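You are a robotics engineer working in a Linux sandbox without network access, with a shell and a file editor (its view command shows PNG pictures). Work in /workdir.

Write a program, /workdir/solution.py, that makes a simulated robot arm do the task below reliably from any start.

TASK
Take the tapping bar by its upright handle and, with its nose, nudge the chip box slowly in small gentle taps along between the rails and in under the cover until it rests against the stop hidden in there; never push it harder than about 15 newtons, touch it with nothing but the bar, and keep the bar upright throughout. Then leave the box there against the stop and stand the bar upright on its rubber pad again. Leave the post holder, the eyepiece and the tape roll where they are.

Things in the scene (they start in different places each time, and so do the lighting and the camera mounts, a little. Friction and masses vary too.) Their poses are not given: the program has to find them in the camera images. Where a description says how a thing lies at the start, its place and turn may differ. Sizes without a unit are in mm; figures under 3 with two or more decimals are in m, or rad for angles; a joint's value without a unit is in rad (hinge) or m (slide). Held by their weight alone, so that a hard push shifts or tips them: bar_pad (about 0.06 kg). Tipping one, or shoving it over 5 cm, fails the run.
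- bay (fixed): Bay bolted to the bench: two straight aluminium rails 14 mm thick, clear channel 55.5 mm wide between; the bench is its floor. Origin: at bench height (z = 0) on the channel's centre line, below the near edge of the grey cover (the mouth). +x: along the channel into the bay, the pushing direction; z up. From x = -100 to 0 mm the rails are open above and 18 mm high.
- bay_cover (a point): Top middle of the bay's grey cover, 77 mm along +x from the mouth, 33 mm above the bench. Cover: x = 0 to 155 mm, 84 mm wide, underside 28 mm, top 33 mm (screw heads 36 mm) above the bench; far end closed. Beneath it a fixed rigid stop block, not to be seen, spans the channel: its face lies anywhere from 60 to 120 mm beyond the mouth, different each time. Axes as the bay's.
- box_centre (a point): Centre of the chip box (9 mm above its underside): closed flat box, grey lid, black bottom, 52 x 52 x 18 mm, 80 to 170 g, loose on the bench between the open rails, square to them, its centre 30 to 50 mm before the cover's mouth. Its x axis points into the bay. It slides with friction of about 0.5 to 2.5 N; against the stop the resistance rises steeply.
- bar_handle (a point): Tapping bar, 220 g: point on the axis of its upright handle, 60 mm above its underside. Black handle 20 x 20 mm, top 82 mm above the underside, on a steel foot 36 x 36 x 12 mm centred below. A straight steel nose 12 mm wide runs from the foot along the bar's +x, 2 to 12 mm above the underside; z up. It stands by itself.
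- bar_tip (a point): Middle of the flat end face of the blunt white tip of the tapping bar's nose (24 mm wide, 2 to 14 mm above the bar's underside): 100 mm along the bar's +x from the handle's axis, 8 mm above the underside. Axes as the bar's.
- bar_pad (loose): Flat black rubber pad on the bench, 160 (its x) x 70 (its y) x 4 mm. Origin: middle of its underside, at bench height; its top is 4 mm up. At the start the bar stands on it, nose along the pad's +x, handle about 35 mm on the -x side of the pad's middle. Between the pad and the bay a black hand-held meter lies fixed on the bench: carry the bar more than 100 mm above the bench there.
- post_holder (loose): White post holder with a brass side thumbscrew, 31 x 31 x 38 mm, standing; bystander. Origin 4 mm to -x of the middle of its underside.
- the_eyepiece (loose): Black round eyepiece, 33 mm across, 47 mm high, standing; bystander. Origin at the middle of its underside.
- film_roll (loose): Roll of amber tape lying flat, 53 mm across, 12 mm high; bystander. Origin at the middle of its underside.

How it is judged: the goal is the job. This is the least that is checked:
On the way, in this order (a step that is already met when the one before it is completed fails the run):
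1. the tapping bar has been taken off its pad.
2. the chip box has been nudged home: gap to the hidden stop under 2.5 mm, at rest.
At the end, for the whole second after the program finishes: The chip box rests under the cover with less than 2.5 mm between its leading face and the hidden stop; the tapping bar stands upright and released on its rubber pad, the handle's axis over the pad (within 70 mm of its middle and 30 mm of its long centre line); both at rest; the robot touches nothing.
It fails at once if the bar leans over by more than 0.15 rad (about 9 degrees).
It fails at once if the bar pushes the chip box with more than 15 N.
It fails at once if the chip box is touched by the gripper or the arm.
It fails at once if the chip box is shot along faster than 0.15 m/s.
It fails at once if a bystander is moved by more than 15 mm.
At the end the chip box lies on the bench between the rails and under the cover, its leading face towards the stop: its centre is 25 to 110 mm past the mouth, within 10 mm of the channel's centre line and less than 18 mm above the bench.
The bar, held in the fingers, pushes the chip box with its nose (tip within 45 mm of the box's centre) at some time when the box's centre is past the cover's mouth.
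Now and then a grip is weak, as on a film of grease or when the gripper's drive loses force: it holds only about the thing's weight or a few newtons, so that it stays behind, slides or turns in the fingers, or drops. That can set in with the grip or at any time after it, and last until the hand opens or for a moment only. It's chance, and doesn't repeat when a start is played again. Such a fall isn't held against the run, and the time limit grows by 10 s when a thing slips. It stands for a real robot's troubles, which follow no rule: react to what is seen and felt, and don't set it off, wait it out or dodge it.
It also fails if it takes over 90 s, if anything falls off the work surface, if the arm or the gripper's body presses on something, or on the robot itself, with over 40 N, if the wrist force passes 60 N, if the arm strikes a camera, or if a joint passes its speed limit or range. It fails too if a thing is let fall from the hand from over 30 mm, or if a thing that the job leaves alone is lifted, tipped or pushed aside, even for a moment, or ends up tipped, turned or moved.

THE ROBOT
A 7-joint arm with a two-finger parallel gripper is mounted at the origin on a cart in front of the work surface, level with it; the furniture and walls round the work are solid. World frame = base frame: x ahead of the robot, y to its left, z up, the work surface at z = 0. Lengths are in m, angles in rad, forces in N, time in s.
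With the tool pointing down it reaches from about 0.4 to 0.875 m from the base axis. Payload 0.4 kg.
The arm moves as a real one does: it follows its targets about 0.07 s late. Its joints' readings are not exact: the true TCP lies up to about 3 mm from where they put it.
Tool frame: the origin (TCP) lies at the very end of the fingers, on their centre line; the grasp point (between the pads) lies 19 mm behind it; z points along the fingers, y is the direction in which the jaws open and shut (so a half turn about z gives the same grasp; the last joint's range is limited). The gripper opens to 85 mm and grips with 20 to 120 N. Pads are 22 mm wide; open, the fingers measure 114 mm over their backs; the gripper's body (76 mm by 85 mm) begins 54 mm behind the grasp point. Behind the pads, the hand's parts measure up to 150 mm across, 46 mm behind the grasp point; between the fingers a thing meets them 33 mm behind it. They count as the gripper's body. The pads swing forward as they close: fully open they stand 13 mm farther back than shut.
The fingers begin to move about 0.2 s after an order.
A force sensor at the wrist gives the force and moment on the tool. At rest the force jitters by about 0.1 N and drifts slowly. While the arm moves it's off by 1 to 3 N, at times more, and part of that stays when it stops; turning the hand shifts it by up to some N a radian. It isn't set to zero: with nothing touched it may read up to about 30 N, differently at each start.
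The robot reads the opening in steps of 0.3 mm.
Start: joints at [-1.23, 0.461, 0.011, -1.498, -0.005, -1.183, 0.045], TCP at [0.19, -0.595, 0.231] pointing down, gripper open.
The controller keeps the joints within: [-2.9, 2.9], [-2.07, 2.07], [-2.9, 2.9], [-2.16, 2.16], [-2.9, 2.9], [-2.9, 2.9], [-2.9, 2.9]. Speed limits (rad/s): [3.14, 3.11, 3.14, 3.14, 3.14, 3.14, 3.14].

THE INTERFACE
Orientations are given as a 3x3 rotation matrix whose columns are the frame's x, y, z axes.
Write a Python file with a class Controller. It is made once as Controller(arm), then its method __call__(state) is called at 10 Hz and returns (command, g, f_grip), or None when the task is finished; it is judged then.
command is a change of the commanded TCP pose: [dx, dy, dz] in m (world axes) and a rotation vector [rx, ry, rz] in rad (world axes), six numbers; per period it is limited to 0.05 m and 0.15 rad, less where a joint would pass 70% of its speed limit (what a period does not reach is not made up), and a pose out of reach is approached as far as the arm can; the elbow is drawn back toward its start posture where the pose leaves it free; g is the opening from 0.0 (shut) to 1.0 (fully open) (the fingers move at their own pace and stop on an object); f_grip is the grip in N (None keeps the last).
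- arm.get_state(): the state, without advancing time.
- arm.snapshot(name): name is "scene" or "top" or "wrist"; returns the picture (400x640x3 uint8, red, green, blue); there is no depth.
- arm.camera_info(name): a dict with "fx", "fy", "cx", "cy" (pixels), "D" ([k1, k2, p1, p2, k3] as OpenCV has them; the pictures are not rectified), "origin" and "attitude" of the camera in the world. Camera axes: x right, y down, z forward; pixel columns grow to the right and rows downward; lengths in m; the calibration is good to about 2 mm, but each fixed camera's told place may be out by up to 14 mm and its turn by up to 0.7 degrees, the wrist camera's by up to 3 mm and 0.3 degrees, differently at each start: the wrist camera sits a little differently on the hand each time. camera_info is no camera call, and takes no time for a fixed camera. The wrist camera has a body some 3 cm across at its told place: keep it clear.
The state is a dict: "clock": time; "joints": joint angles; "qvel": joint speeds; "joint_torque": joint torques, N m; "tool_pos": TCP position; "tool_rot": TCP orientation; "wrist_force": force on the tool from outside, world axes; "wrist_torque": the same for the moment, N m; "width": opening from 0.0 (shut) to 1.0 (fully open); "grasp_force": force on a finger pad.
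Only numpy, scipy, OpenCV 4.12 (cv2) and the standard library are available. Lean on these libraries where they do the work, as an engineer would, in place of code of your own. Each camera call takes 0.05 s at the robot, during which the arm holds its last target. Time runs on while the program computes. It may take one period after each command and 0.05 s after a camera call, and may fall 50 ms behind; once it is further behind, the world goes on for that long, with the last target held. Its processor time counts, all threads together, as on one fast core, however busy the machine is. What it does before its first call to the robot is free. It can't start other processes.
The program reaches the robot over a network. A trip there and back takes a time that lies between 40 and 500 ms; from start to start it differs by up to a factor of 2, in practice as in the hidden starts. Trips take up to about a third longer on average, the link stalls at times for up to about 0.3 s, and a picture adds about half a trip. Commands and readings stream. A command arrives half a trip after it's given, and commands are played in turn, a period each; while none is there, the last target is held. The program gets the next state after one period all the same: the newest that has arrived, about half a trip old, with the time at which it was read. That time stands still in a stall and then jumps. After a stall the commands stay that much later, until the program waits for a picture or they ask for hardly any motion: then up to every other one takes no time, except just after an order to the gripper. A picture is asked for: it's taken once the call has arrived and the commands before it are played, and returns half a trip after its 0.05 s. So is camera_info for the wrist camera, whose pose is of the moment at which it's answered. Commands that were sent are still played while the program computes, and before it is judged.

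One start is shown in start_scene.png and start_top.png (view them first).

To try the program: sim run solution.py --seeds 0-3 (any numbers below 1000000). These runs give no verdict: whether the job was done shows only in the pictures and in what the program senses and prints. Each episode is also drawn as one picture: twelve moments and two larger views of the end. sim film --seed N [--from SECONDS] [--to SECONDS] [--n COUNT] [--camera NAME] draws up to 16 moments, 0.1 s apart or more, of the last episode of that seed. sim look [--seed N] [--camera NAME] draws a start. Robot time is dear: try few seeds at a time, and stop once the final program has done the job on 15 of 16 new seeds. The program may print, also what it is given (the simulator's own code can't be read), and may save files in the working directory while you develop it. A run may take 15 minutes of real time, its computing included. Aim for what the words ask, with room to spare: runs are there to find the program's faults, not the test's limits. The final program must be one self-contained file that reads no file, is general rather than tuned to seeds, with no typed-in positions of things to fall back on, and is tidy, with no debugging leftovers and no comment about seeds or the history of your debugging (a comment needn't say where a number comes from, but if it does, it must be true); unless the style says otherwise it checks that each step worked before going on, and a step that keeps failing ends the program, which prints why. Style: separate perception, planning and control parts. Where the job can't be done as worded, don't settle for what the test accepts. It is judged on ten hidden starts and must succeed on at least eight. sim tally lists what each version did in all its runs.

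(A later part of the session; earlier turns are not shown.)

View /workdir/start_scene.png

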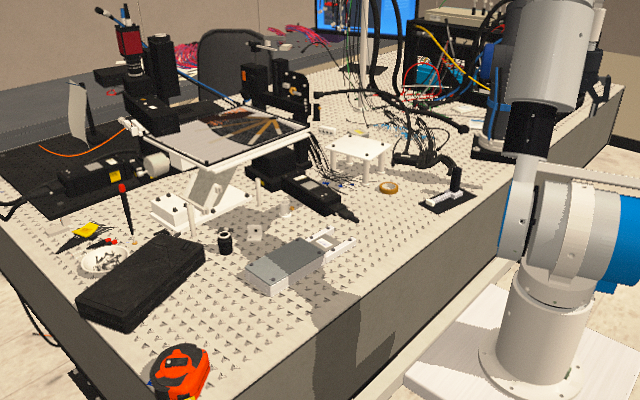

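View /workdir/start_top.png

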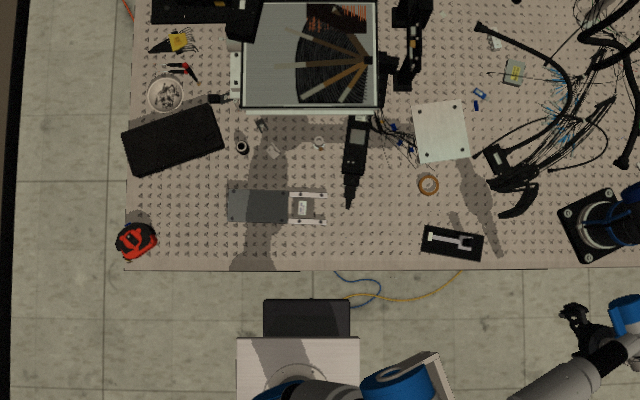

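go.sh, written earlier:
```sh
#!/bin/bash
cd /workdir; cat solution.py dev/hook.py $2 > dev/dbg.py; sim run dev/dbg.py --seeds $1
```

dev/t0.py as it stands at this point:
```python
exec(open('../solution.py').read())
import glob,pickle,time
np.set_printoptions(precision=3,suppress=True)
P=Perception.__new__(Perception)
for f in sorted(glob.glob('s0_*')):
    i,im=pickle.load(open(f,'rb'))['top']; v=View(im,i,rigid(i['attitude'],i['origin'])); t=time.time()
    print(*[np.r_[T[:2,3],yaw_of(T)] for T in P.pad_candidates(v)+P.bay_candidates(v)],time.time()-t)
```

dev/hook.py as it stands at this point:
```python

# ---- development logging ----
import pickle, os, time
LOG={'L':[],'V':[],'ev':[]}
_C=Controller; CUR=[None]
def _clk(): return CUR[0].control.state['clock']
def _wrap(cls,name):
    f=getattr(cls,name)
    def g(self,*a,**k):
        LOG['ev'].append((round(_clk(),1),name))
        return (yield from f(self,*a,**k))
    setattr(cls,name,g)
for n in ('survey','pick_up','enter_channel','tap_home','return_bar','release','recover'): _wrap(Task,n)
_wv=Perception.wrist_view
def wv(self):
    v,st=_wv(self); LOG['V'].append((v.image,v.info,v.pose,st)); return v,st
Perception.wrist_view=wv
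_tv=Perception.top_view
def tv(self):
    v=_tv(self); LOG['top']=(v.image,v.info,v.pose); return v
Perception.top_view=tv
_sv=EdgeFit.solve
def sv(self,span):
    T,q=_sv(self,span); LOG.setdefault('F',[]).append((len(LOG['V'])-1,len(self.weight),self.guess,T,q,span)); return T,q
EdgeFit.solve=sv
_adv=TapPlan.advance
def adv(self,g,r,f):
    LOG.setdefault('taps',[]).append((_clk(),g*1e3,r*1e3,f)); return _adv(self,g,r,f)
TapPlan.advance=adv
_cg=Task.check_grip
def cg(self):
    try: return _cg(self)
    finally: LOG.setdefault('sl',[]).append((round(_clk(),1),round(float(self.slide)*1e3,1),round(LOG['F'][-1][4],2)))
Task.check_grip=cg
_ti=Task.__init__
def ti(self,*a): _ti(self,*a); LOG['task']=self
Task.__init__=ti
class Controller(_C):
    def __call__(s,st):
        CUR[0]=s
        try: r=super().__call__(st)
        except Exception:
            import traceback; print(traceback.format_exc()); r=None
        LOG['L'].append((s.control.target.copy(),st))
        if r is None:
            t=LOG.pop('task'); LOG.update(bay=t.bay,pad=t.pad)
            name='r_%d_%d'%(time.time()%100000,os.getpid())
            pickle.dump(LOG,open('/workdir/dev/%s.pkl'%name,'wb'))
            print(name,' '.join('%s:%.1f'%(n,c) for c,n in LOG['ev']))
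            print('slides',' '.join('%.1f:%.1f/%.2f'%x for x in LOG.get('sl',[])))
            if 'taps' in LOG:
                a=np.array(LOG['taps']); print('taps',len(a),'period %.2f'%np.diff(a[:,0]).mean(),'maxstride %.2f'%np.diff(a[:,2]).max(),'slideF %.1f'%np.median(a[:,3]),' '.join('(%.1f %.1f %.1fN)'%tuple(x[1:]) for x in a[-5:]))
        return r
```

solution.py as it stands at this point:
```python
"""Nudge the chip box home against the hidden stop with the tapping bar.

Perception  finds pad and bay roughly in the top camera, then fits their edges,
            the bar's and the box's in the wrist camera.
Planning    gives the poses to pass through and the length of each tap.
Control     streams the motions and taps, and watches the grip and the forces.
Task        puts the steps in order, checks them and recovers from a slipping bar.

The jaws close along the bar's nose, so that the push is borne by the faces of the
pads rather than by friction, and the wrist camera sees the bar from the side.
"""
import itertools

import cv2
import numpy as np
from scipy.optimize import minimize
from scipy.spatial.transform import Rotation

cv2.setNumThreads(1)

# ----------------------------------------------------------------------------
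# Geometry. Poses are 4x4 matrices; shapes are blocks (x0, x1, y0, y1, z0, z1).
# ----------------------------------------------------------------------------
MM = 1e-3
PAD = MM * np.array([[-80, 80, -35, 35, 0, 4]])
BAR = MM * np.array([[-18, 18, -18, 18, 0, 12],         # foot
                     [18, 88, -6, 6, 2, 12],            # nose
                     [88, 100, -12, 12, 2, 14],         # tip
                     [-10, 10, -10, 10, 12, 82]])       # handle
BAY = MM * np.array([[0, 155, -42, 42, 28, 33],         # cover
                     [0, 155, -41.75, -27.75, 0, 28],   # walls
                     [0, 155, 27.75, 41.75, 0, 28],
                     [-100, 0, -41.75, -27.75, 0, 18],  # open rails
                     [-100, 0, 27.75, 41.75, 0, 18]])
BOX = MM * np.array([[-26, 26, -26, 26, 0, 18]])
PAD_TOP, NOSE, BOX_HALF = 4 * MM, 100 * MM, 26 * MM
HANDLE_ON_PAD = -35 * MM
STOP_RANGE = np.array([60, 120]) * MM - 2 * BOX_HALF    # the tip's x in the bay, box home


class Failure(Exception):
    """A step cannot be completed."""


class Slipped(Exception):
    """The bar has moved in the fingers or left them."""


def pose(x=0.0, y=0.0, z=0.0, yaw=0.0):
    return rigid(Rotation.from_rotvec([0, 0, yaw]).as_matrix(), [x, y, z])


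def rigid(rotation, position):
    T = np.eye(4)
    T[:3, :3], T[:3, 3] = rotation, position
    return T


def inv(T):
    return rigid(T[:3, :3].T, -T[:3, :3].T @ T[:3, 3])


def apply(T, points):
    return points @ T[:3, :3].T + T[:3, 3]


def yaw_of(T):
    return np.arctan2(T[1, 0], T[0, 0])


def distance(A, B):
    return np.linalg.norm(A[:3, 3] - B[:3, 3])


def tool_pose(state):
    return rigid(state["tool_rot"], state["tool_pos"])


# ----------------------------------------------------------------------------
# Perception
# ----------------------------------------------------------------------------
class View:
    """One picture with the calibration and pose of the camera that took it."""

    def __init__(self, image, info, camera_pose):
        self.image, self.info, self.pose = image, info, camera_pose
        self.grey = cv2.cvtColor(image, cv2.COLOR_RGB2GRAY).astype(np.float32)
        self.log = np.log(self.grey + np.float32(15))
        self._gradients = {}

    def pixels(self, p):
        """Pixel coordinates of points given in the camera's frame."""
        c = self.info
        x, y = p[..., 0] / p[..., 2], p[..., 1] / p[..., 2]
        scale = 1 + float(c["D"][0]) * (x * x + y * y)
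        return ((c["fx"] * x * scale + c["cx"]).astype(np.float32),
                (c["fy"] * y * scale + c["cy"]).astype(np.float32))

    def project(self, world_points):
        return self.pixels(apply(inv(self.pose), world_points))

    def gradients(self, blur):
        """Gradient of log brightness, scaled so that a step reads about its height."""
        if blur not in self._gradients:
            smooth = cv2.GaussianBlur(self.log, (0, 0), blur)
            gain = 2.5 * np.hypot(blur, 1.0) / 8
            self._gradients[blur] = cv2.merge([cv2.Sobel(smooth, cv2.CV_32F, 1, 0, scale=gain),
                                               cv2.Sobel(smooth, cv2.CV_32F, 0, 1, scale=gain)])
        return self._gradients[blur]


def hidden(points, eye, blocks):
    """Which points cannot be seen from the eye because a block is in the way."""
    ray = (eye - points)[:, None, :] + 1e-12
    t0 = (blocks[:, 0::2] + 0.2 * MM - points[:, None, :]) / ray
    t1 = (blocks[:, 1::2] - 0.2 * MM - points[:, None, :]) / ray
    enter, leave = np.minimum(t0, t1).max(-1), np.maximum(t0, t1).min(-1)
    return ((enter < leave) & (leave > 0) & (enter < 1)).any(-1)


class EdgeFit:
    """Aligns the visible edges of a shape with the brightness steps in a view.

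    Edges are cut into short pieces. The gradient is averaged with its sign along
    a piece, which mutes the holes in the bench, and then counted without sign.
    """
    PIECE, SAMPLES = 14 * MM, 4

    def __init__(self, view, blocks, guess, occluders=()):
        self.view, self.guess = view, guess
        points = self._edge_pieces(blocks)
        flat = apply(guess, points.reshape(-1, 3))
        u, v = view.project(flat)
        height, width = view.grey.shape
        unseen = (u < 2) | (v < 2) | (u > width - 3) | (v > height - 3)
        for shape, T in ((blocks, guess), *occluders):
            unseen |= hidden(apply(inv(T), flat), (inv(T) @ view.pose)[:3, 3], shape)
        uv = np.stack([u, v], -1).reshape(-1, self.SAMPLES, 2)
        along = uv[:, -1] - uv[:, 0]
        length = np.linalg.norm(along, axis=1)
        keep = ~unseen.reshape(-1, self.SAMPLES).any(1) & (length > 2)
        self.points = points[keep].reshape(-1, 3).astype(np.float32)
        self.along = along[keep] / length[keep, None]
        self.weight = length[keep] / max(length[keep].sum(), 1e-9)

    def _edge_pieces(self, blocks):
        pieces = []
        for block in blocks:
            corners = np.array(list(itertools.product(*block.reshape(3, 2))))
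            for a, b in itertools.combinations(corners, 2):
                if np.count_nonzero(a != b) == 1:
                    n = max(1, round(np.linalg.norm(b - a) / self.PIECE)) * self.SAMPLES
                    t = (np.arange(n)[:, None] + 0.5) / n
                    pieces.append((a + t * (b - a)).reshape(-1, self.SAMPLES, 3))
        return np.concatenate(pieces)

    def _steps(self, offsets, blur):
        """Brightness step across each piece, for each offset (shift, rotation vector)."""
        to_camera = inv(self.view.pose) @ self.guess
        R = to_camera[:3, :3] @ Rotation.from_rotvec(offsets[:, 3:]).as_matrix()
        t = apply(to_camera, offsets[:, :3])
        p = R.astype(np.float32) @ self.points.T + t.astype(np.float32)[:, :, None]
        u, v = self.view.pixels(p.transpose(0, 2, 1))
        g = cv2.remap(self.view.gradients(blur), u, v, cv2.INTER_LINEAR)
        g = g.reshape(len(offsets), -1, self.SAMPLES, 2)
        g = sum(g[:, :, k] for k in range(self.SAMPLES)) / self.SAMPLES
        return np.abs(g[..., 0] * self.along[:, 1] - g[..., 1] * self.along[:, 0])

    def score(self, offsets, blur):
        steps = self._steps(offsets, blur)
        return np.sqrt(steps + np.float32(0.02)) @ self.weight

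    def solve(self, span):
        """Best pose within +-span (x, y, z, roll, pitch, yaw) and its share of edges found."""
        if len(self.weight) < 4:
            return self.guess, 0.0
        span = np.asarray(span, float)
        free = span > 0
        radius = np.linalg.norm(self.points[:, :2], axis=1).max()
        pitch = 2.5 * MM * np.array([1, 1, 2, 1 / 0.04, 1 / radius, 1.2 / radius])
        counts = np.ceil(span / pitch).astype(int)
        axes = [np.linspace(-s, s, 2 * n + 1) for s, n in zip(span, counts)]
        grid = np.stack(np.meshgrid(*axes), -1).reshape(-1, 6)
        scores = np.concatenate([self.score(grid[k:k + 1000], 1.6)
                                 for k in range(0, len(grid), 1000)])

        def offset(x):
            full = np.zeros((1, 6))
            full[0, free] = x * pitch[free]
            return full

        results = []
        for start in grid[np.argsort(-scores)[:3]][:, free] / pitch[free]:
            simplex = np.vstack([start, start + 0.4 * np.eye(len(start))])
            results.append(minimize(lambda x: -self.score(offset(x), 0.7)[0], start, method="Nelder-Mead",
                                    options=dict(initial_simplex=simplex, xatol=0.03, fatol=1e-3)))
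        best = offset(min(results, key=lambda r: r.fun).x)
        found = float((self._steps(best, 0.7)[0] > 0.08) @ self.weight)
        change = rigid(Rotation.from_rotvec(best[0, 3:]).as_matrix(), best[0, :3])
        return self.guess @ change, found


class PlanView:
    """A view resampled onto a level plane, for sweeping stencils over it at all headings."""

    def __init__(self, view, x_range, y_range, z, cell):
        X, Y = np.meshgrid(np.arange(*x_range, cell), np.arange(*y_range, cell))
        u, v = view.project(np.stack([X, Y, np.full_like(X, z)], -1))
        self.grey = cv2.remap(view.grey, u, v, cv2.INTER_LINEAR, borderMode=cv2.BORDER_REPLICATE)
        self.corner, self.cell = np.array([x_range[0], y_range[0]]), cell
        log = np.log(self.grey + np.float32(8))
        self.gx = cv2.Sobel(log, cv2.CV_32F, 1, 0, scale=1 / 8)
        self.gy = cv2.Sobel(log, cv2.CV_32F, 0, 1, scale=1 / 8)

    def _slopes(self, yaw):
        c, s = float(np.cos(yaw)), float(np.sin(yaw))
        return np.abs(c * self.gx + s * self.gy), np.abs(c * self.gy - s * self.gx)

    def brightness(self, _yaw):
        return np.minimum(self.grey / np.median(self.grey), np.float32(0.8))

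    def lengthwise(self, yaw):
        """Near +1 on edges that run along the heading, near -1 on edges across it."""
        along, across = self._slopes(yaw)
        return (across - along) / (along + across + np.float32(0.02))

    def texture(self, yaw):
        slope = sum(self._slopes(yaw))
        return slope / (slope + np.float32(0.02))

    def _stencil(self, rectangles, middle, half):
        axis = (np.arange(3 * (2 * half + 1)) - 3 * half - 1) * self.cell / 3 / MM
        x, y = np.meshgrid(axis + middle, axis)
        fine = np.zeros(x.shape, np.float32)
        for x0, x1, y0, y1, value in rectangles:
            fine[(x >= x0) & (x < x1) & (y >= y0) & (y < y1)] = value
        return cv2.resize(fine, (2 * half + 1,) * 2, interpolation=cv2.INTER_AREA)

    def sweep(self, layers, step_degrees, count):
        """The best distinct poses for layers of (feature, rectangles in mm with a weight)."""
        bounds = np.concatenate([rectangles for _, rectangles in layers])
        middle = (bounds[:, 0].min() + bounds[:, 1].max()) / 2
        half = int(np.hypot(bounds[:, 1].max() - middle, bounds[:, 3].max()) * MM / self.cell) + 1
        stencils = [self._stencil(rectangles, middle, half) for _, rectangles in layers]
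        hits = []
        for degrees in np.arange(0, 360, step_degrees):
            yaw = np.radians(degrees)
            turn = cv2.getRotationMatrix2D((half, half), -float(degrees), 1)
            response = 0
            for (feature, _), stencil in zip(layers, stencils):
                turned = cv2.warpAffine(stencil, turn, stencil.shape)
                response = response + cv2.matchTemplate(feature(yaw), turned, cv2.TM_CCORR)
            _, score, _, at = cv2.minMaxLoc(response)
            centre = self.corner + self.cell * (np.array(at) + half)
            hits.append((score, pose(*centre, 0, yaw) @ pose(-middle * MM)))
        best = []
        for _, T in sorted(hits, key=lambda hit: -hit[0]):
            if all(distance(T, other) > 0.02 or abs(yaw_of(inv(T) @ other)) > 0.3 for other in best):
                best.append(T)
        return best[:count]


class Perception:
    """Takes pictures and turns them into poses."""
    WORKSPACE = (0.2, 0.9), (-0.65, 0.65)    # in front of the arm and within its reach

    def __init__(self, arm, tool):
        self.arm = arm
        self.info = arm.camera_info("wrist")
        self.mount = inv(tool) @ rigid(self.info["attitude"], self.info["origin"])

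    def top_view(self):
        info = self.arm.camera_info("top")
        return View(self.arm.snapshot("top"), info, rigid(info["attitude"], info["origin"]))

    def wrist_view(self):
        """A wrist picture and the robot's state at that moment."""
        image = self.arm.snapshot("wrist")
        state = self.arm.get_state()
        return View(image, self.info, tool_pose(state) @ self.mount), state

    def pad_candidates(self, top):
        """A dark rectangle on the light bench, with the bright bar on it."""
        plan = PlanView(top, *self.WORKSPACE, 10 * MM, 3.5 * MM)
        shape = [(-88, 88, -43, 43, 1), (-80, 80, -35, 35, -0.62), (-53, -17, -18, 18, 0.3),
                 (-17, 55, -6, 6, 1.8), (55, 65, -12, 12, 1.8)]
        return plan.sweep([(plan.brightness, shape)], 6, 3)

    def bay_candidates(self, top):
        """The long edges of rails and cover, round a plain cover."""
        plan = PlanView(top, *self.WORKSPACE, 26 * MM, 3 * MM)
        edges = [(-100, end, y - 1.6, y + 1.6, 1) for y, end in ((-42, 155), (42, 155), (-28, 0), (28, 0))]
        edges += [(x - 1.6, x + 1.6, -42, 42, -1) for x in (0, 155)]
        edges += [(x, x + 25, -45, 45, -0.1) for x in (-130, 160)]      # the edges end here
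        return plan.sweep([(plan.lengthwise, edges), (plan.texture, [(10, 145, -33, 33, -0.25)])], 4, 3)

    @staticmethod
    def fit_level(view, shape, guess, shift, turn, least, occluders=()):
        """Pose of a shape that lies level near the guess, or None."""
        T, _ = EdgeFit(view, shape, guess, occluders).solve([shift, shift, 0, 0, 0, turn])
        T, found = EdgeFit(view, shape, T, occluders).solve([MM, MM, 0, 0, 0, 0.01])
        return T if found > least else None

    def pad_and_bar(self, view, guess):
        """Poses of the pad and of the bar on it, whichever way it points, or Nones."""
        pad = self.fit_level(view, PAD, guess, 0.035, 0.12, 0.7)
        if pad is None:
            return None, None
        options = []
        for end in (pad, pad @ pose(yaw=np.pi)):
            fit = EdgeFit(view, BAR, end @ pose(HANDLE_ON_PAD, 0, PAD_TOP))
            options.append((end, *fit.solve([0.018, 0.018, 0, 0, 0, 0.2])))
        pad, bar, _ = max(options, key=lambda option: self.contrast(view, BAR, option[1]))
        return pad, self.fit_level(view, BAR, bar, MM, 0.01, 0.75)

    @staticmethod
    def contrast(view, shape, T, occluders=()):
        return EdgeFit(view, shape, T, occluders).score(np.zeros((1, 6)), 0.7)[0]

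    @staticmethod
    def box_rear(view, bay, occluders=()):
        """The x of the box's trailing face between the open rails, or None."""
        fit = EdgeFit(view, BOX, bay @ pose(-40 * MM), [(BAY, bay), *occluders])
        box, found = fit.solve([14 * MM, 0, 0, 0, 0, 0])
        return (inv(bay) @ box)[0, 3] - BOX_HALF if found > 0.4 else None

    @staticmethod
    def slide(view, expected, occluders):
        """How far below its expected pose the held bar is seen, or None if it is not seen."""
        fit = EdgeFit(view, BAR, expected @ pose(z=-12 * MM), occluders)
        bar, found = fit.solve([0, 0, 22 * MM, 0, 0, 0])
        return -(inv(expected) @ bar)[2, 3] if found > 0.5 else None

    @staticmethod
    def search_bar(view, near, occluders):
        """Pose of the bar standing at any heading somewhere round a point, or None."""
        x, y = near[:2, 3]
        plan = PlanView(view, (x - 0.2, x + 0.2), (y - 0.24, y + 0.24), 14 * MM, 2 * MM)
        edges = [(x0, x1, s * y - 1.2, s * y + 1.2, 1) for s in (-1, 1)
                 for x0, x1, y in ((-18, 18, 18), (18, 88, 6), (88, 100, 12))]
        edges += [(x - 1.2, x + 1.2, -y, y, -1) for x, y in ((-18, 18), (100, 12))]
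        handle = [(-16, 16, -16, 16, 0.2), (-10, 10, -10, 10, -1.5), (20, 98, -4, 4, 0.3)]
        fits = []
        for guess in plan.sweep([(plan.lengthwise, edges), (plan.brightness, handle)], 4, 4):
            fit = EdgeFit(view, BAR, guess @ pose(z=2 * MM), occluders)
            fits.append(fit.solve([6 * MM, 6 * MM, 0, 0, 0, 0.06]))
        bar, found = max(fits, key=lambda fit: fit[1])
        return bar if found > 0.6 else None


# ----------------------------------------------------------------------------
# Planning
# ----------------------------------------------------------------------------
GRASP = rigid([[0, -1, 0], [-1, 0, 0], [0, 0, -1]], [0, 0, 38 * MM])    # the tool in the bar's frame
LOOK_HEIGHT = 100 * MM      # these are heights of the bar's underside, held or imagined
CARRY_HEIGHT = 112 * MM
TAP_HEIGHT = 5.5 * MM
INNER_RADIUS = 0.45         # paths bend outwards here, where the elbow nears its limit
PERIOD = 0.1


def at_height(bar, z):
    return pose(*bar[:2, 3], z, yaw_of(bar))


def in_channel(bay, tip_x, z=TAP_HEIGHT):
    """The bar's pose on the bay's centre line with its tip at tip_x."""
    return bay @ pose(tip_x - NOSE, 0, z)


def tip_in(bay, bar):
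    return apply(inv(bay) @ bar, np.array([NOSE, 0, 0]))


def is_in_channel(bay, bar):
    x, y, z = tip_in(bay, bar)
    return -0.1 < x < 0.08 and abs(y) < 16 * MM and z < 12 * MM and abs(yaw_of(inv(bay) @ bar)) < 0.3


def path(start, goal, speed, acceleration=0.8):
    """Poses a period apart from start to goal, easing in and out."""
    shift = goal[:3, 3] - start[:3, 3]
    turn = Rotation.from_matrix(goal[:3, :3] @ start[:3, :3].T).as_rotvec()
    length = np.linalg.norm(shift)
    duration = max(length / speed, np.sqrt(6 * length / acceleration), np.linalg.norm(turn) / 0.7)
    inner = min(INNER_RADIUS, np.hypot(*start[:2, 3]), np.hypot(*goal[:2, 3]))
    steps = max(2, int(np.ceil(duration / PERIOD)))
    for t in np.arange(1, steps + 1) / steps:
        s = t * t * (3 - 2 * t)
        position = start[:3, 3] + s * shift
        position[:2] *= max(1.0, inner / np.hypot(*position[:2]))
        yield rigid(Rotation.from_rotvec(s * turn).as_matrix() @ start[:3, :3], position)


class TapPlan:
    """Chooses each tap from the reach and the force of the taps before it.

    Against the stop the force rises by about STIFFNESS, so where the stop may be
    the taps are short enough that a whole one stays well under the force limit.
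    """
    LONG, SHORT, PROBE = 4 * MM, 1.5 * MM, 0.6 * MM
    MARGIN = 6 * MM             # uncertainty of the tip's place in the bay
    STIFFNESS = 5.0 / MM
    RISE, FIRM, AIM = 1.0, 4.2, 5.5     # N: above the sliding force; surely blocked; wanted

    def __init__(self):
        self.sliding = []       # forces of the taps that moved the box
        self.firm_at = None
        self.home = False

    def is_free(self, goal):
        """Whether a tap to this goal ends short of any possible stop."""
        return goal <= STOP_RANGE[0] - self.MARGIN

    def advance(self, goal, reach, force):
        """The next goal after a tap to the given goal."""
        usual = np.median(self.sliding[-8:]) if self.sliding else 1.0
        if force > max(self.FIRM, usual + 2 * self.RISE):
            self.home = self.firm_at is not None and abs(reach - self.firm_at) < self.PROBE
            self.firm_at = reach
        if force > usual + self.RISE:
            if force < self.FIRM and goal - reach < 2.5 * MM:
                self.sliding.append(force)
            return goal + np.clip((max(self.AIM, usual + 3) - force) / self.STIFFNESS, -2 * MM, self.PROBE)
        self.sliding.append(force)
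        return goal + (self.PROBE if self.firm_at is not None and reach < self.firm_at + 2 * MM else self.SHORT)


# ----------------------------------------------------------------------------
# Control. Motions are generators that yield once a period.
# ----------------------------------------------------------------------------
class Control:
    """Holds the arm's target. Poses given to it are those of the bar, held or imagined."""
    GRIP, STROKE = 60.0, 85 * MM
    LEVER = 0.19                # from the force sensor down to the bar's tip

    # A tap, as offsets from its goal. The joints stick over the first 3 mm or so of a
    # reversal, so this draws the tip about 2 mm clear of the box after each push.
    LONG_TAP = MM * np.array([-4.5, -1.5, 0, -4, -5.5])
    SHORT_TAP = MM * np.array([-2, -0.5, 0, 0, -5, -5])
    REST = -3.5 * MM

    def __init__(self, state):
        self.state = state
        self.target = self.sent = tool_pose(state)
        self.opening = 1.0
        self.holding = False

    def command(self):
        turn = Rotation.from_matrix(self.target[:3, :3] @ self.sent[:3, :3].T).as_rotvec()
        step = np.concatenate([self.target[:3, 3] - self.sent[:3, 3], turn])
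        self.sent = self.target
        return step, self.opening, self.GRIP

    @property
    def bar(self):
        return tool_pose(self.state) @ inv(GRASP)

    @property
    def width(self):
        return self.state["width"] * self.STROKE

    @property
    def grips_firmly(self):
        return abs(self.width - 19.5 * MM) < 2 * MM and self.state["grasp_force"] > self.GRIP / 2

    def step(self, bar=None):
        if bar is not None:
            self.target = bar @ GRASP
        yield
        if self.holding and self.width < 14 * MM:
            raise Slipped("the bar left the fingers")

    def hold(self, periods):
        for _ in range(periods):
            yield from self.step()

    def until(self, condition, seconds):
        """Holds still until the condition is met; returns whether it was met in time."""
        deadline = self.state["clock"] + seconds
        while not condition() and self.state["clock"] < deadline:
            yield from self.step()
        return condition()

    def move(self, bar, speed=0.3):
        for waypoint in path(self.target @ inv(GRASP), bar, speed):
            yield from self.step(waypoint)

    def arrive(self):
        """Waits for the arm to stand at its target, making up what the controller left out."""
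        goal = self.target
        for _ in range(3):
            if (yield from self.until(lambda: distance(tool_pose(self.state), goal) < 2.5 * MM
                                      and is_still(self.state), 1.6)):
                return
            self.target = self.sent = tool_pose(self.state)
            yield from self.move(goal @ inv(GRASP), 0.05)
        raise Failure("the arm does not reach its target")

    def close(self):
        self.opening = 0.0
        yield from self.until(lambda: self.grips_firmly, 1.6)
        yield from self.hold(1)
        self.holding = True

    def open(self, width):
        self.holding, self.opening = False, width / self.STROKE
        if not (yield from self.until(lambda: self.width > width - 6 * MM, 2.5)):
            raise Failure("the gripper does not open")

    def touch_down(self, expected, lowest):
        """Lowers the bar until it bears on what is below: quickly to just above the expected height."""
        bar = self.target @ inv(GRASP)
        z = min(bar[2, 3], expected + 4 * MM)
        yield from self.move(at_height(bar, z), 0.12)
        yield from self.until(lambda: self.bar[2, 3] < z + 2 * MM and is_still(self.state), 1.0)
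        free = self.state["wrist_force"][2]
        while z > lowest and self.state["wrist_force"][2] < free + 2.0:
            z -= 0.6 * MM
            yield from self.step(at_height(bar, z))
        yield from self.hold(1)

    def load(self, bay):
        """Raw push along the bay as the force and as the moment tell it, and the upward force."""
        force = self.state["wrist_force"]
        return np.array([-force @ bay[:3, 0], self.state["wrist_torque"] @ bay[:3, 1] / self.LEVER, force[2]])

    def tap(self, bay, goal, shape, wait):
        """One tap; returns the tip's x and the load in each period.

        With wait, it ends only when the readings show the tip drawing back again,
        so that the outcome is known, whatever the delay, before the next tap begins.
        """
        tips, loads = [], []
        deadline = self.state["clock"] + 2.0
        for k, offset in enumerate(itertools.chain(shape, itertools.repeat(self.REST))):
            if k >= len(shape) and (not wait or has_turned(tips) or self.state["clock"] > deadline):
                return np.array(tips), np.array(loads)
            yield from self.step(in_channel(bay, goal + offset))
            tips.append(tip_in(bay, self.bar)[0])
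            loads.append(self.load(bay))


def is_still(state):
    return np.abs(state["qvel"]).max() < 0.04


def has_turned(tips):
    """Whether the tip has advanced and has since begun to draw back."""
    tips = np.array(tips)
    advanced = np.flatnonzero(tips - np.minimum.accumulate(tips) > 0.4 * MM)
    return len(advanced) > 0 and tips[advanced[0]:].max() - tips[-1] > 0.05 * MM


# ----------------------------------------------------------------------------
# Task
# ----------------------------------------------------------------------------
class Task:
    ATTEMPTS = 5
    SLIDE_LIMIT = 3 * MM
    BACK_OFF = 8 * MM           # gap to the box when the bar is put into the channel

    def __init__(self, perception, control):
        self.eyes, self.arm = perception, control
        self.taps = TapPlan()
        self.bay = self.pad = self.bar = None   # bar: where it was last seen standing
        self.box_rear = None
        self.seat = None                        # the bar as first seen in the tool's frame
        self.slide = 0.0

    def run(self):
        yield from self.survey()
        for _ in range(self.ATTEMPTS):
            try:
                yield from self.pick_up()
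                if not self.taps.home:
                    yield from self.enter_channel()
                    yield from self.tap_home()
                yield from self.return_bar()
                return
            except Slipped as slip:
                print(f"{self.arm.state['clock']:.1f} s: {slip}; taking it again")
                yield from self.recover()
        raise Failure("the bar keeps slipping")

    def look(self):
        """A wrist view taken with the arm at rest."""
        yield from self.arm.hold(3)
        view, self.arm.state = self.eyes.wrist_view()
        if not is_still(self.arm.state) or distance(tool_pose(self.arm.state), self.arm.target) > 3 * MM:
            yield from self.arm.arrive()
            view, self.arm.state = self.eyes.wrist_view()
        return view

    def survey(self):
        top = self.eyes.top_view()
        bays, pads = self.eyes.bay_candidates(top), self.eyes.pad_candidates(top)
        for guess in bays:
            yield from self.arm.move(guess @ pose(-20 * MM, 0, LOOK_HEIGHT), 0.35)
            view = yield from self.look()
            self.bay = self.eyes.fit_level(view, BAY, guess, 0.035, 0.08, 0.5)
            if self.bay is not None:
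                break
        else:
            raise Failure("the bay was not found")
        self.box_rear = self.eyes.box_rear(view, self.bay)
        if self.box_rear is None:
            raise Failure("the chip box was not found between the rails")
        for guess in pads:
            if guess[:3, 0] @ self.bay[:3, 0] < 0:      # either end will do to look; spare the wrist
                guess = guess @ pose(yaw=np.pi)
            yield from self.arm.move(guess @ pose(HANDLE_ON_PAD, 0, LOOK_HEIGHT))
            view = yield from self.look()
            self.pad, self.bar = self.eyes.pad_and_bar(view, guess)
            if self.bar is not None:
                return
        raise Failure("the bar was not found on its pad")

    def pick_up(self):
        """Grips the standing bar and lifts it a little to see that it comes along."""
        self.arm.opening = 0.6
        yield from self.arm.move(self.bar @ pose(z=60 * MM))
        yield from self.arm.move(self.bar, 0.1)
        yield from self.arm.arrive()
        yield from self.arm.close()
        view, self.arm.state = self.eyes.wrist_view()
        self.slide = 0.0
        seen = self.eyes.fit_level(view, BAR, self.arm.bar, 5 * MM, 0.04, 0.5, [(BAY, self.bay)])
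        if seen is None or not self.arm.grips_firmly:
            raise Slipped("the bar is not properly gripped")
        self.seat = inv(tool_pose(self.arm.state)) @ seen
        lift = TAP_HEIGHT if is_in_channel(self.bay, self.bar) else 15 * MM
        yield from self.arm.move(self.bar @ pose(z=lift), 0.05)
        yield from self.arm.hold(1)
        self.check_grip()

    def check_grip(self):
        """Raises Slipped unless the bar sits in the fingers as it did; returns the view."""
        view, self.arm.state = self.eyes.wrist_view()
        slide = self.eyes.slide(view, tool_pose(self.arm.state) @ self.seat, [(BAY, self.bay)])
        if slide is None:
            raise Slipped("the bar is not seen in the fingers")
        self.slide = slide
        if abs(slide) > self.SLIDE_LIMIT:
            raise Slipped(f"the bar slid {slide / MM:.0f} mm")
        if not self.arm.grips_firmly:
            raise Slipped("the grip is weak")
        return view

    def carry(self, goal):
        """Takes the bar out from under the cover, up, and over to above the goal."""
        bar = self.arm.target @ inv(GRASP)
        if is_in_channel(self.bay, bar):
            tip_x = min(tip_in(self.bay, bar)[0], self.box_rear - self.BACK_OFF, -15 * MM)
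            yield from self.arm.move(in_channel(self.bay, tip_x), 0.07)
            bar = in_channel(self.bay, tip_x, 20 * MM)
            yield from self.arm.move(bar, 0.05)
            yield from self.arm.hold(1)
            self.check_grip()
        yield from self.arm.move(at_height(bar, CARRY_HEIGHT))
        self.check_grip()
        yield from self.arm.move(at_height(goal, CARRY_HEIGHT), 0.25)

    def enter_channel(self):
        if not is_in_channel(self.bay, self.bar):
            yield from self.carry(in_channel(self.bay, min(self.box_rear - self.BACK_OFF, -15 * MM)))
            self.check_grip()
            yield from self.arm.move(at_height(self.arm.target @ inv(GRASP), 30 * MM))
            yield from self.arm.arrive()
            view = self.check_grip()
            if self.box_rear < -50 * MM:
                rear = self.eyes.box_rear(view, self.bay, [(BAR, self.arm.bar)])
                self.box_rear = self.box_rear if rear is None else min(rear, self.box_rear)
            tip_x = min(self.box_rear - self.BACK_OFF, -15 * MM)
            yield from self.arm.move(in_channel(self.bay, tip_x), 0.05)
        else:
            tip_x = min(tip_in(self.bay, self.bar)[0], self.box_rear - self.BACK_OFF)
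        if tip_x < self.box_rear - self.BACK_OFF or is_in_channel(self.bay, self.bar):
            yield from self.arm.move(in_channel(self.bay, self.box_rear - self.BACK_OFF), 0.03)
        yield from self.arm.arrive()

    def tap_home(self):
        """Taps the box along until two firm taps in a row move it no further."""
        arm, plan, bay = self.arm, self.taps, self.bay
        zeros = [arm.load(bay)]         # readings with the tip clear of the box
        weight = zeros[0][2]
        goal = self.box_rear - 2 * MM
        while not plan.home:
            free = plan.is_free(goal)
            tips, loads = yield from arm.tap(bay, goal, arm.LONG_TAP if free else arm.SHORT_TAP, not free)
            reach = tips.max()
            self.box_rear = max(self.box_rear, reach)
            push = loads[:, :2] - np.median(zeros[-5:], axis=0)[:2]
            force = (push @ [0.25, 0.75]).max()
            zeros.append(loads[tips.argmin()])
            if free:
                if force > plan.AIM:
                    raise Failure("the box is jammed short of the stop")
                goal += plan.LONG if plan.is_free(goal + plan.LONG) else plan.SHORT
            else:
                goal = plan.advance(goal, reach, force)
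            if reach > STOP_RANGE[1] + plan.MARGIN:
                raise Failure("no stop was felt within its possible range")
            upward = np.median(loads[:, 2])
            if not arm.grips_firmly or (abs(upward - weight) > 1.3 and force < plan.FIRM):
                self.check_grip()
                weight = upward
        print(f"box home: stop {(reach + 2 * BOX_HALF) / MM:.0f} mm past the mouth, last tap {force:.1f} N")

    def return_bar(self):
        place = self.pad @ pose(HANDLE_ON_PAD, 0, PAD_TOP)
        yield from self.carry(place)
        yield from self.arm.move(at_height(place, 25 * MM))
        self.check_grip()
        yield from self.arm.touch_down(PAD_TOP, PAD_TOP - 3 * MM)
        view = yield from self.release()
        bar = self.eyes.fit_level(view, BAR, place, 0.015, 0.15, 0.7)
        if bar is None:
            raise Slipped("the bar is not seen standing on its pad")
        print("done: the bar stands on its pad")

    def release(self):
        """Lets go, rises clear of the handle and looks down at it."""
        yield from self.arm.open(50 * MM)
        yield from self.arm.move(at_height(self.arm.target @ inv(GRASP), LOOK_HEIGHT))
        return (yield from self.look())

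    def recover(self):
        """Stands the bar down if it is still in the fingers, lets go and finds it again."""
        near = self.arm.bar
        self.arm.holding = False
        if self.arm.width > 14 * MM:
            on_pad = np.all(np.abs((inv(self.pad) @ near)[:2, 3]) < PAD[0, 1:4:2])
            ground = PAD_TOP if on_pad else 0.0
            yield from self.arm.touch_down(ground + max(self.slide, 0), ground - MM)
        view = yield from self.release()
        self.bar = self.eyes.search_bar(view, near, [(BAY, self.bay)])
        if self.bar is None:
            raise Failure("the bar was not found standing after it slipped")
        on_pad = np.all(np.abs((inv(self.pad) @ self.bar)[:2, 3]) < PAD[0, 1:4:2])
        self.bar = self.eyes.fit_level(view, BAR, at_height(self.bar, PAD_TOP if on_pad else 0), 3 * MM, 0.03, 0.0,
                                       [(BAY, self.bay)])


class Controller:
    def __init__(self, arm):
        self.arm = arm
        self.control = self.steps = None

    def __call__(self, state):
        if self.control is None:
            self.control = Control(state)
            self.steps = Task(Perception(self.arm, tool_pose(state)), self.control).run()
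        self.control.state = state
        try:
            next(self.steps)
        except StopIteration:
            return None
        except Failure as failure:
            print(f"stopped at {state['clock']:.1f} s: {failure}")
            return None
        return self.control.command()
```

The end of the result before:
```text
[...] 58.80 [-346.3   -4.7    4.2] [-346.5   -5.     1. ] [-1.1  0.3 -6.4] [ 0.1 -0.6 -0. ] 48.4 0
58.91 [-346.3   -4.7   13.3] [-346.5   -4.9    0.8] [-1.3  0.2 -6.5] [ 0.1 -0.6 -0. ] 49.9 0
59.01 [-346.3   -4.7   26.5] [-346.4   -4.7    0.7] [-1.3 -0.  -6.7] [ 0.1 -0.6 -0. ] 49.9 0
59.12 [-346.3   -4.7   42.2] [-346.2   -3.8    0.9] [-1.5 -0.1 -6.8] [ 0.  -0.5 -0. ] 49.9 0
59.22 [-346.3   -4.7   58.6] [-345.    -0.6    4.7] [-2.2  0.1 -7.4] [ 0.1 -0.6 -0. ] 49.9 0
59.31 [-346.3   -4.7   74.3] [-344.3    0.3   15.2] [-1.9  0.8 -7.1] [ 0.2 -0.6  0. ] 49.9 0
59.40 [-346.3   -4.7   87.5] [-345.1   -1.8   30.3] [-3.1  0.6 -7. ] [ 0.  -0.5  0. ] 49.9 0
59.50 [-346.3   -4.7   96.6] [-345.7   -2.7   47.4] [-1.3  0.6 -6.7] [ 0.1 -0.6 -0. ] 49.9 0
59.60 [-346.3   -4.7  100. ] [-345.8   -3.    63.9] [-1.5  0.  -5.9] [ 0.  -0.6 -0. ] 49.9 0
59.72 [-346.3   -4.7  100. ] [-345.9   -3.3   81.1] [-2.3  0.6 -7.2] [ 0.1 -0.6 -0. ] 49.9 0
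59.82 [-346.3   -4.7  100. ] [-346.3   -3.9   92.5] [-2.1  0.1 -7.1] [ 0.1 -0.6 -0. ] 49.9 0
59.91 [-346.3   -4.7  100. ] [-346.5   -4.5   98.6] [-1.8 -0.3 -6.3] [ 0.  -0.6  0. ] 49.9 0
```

```bash
cd /workdir/dev; python3 - <<'E'
s=open('../solution.py').read()
a=s.index("    @staticmethod\n    def slide("); b=s.index("    @staticmethod\n    def search_bar")
s=s[:a]+'''    @staticmethod
    def handle_base(view, bar):
        """Apparent height, in the held bar's nominal frame, at which black handle meets steel foot.

        It changes when the bar slides or swings in the jaws, whatever lies behind it.
        """
        side = np.sign((inv(bar) @ view.pose)[1, 3])
        heights = np.arange(30, -30, -0.25) * MM
        x, z = np.meshgrid(np.linspace(-5, 5, 15) * MM, heights)
        points = np.stack([x, np.full_like(x, side * 10 * MM), z], -1)
        profile = cv2.remap(view.grey, *view.project(apply(bar, points)), cv2.INTER_LINEAR).mean(1)
        log = gaussian_filter1d(np.log(profile + 15), 4)
        peaks, _ = find_peaks(log[24:] - log[:-24], height=0.3, prominence=0.15)
        return heights[peaks[0] + 12] if len(peaks) else None

'''+s[b:]
s=s.replace("from scipy.optimize import minimize\n","from scipy.ndimage import gaussian_filter1d\nfrom scipy.optimize import minimize\nfrom scipy.signal import find_peaks\n")
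a=s.index("        seen = self.eyes.fit_level(view, BAR, self.arm.bar"); b=s.index("        lift = TAP_HEIGHT if")
s=s[:a]+'''        self.seat = self.eyes.handle_base(view, self.arm.bar)
        if self.seat is None or not self.arm.grips_firmly:
            raise Slipped("the bar is not properly gripped")
'''+s[b:]
a=s.index("        slide = self.eyes.slide("); b=s.index("        if not self.arm.grips_firmly:\n            raise Slipped(\"the grip is weak")
s=s[:a]+'''        base = self.eyes.handle_base(view, self.arm.bar)
        if base is None:
            raise Slipped("the bar is not seen in the fingers")
        self.slide = self.seat - base
        if abs(self.slide) > self.SLIDE_LIMIT:
            raise Slipped(f"the bar slid {self.slide / MM:.0f} mm")
'''+s[b:]
s=s.replace("# the bar as first seen in the tool's frame","# the handle's base as seen just after gripping")
s=s.replace("LOOK_HEIGHT), 0.35)","LOOK_HEIGHT))")
a=s.index("    def touch_down("); b=s.index("    def load(")
s=s[:a]+'''    def touch_down(self, expected):
        """Lowers the bar straight down until its weight is borne, at most a little below the expected height."""
        bar = self.target @ inv(GRASP)
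        yield from self.move(at_height(bar, min(bar[2, 3], expected + 4 * MM)), 0.12)
        yield from self.arrive()
        hanging = self.state["wrist_force"][2]
        for z in expected + MM * np.array([0.5, -1, -2.5]):
            yield from self.move(at_height(bar, z), 0.02)
            if (yield from self.until(lambda: self.state["wrist_force"][2] > hanging + 1.5, 0.5)):
                return

'''+s[b:]
s=s.replace("touch_down(PAD_TOP, PAD_TOP - 3 * MM)","touch_down(PAD_TOP)").replace("max(self.slide, 0), ground - MM)","max(self.slide, 0))")
open('../solution.py','w').write(s)
h=open('hook.py').read()
h=h.replace("round(LOG['F'][-1][4],2)","self.seat*1e3")
h=h.replace("        if r is None:\n            t=LOG.pop('task')","        if 'task' in LOG and (r is None or st['clock']>99 or (st['clock']>89.3 and not LOG.get('late') and not LOG.update(late=1))):\n            t=LOG.pop('task')").replace("            print(name,","            LOG['task']=t; print(name,")
open('hook.py','w').write(h)
E
cat > t1.py <<'E'
exec(open('../solution.py').read())
import glob,pickle
for f in glob.glob('old/s2_*'):
    d=pickle.load(open(f,'rb'))
    print([round(Perception.handle_base(View(*d[n][:3]),d[n][3]@inv(GRASP))*1e3,1) for n in ('pre','held','lift','high','low','down','stop','out')])
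for f in glob.glob('r_*'):
    d=pickle.load(open(f,'rb'))
    print([round(Perception.handle_base(View(*v[:3]),tool_pose(v[3])@inv(GRASP))*1e3,1) for v in d['V'] if v[3]['width']<.3])
E
python3 t1.py | sed 's/np.float64//g'
cat > x_drop.py <<'E'
def run(self):
    yield from self.survey()
    yield from self.pick_up()
    rng=np.random.default_rng(int(self.bay[0,3]*1e6))
    spot=pose(.42,self.bay[1,3]-.19,0,np.pi/2+rng.uniform(-.6,.6))
    yield from self.carry(spot)
    yield from self.arm.touch_down(0)
    yield from self.release(); LOG['truth']=[(len(LOG['V'])-1,spot)]
    yield from self.arm.move(pose(.45,spot[1,3]-.06,LOOK_HEIGHT,np.pi/2)); yield from self.look(); LOG['truth'].append((len(LOG['V'])-1,spot))
    self.bar=spot
    yield from self.pick_up()
    yield from self.arm.move(at_height(spot,CARRY_HEIGHT))
    P=list(path(self.arm.target@inv(GRASP),at_height(self.pad@pose(HANDLE_ON_PAD),CARRY_HEIGHT),.25))
    k0=int(rng.uniform(0,.7)*len(P)); self.arm.holding=False
    for k,w in enumerate(P):
        if k==k0: self.arm.opening=.27
        yield from self.arm.step(w)
        if k>k0+5: break
    yield from self.arm.hold(4)
    yield from self.arm.open(.05)
    yield from self.look(); LOG['truth'].append((len(LOG['V'])-1,None))
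Task.run=run
E
./go.sh 0,3,6,7,8,9 dev/x_drop.py
```

```text
[(15.0), (15.8), (15.8), (15.2), (15.2), (15.2), (15.2), (15.2)]
[(16.2), (15.2), (15.5), (15.2), (15.2), (15.2), (15.2), (15.2)]
[(15.2), (15.5), (15.8), (15.2), (15.2), (15.2), (15.0), (15.2)]
[(15.5), (15.8), (15.5), (15.0), (15.2), (14.8), (15.2), (15.8)]
[(15.5), (15.5), (15.5), (15.2), (15.2), (15.2), (15.2), (15.5)]
seed 0: stopped at 15.07 s: the force at the wrist passed 60 N (15.07 s, 0.47 s of it while the program computed)
  peaks (forces smoothed over 0.04 s; joint_speed as a share of its limit): {'wrist_N': 60.6, 'joint_speed': 0.26}
seed 3: ran (24.92 s, 0.47 s of it while the program computed)
  peaks (forces smoothed over 0.04 s; joint_speed as a share of its limit): {'wrist_N': 39.18, 'joint_speed': 0.47}
  printed:
    r_20670_1511 survey:0.0 pick_up:6.4 release:13.8 pick_up:17.1
    slides 9.8:0.0/16.75 10.9:0.0/16.75 20.4:0.0/16.75
seed 6: ran (25.72 s, 0.48 s of it while the program computed)
  peaks (forces smoothed over 0.04 s; joint_speed as a share of its limit): {'wrist_N': 9.36, 'joint_speed': 0.33}
  printed:
    r_20670_1509 survey:0.0 pick_up:6.0 release:14.2 pick_up:17.7
    slides 9.3:0.0/11.25 10.4:0.0/11.25 21.2:0.3/10.75
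seed 7: ran (27.27 s, 0.47 s of it while the program computed)
  peaks (forces smoothed over 0.04 s; joint_speed as a share of its limit): {'wrist_N': 13.07, 'joint_speed': 0.23}
  printed:
    r_20673_1508 survey:0.0 pick_up:6.2 release:15.1 pick_up:18.5
    slides 9.5:0.3/14.75 10.7:0.5/14.75 22.0:-0.3/9.25
seed 8: ran (22.62 s, 0.48 s of it while the program computed)
  peaks (forces smoothed over 0.04 s; joint_speed as a share of its limit): {'wrist_N': 9.75, 'joint_speed': 0.24}
  printed:
    Traceback (most recent call last):
      File "/workdir/dev/dbg.py", line 811, in __call__
        try: r=super().__call__(st)
               ~~~~~~~~~~~~~~~~^^^^
      File "/workdir/dev/dbg.py", line 764, in __call__
        next(self.steps)
        ~~~~^^^^^^^^^^^^
      File "/workdir/dev/dbg.py", line 834, in run
        yield from self.pick_up()
      File "/workdir/dev/dbg.py", line 781, in g
        return (yield from f(self,*a,**k))
                ^^^^^^^^^^^^^^^^^^^^^^^^^
      File "/workdir/dev/dbg.py", line 639, in pick_up
        raise Slipped("the bar is not properly gripped")
    program.Slipped: the bar is not properly gripped
    
    r_20689_1541 survey:0.0 pick_up:6.1 release:15.1 pick_up:18.7
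    slides 9.3:0.3/18.50 10.4:0.0/18.50
seed 9: ran (27.31 s, 0.43 s of it while the program computed)
  peaks (forces smoothed over 0.04 s; joint_speed as a share of its limit): {'wrist_N': 6.57, 'joint_speed': 0.27}
  printed:
    r_20704_1550 survey:0.0 pick_up:6.4 release:15.4 pick_up:18.8
    slides 9.7:0.0/11.75 10.8:0.0/11.75 22.1:0.0/8.00
seed 0 drawn, picture: /workdir/pics/film_25_0.png
seed 3 drawn, picture: /workdir/pics/film_25_3.png
seed 6 drawn, picture: /workdir/pics/film_25_6.png
seed 7 drawn, picture: /workdir/pics/film_25_7.png
seed 8 drawn, picture: /workdir/pics/film_25_8.png
seed 9 drawn, picture: /workdir/pics/film_25_9.png
6 run
```

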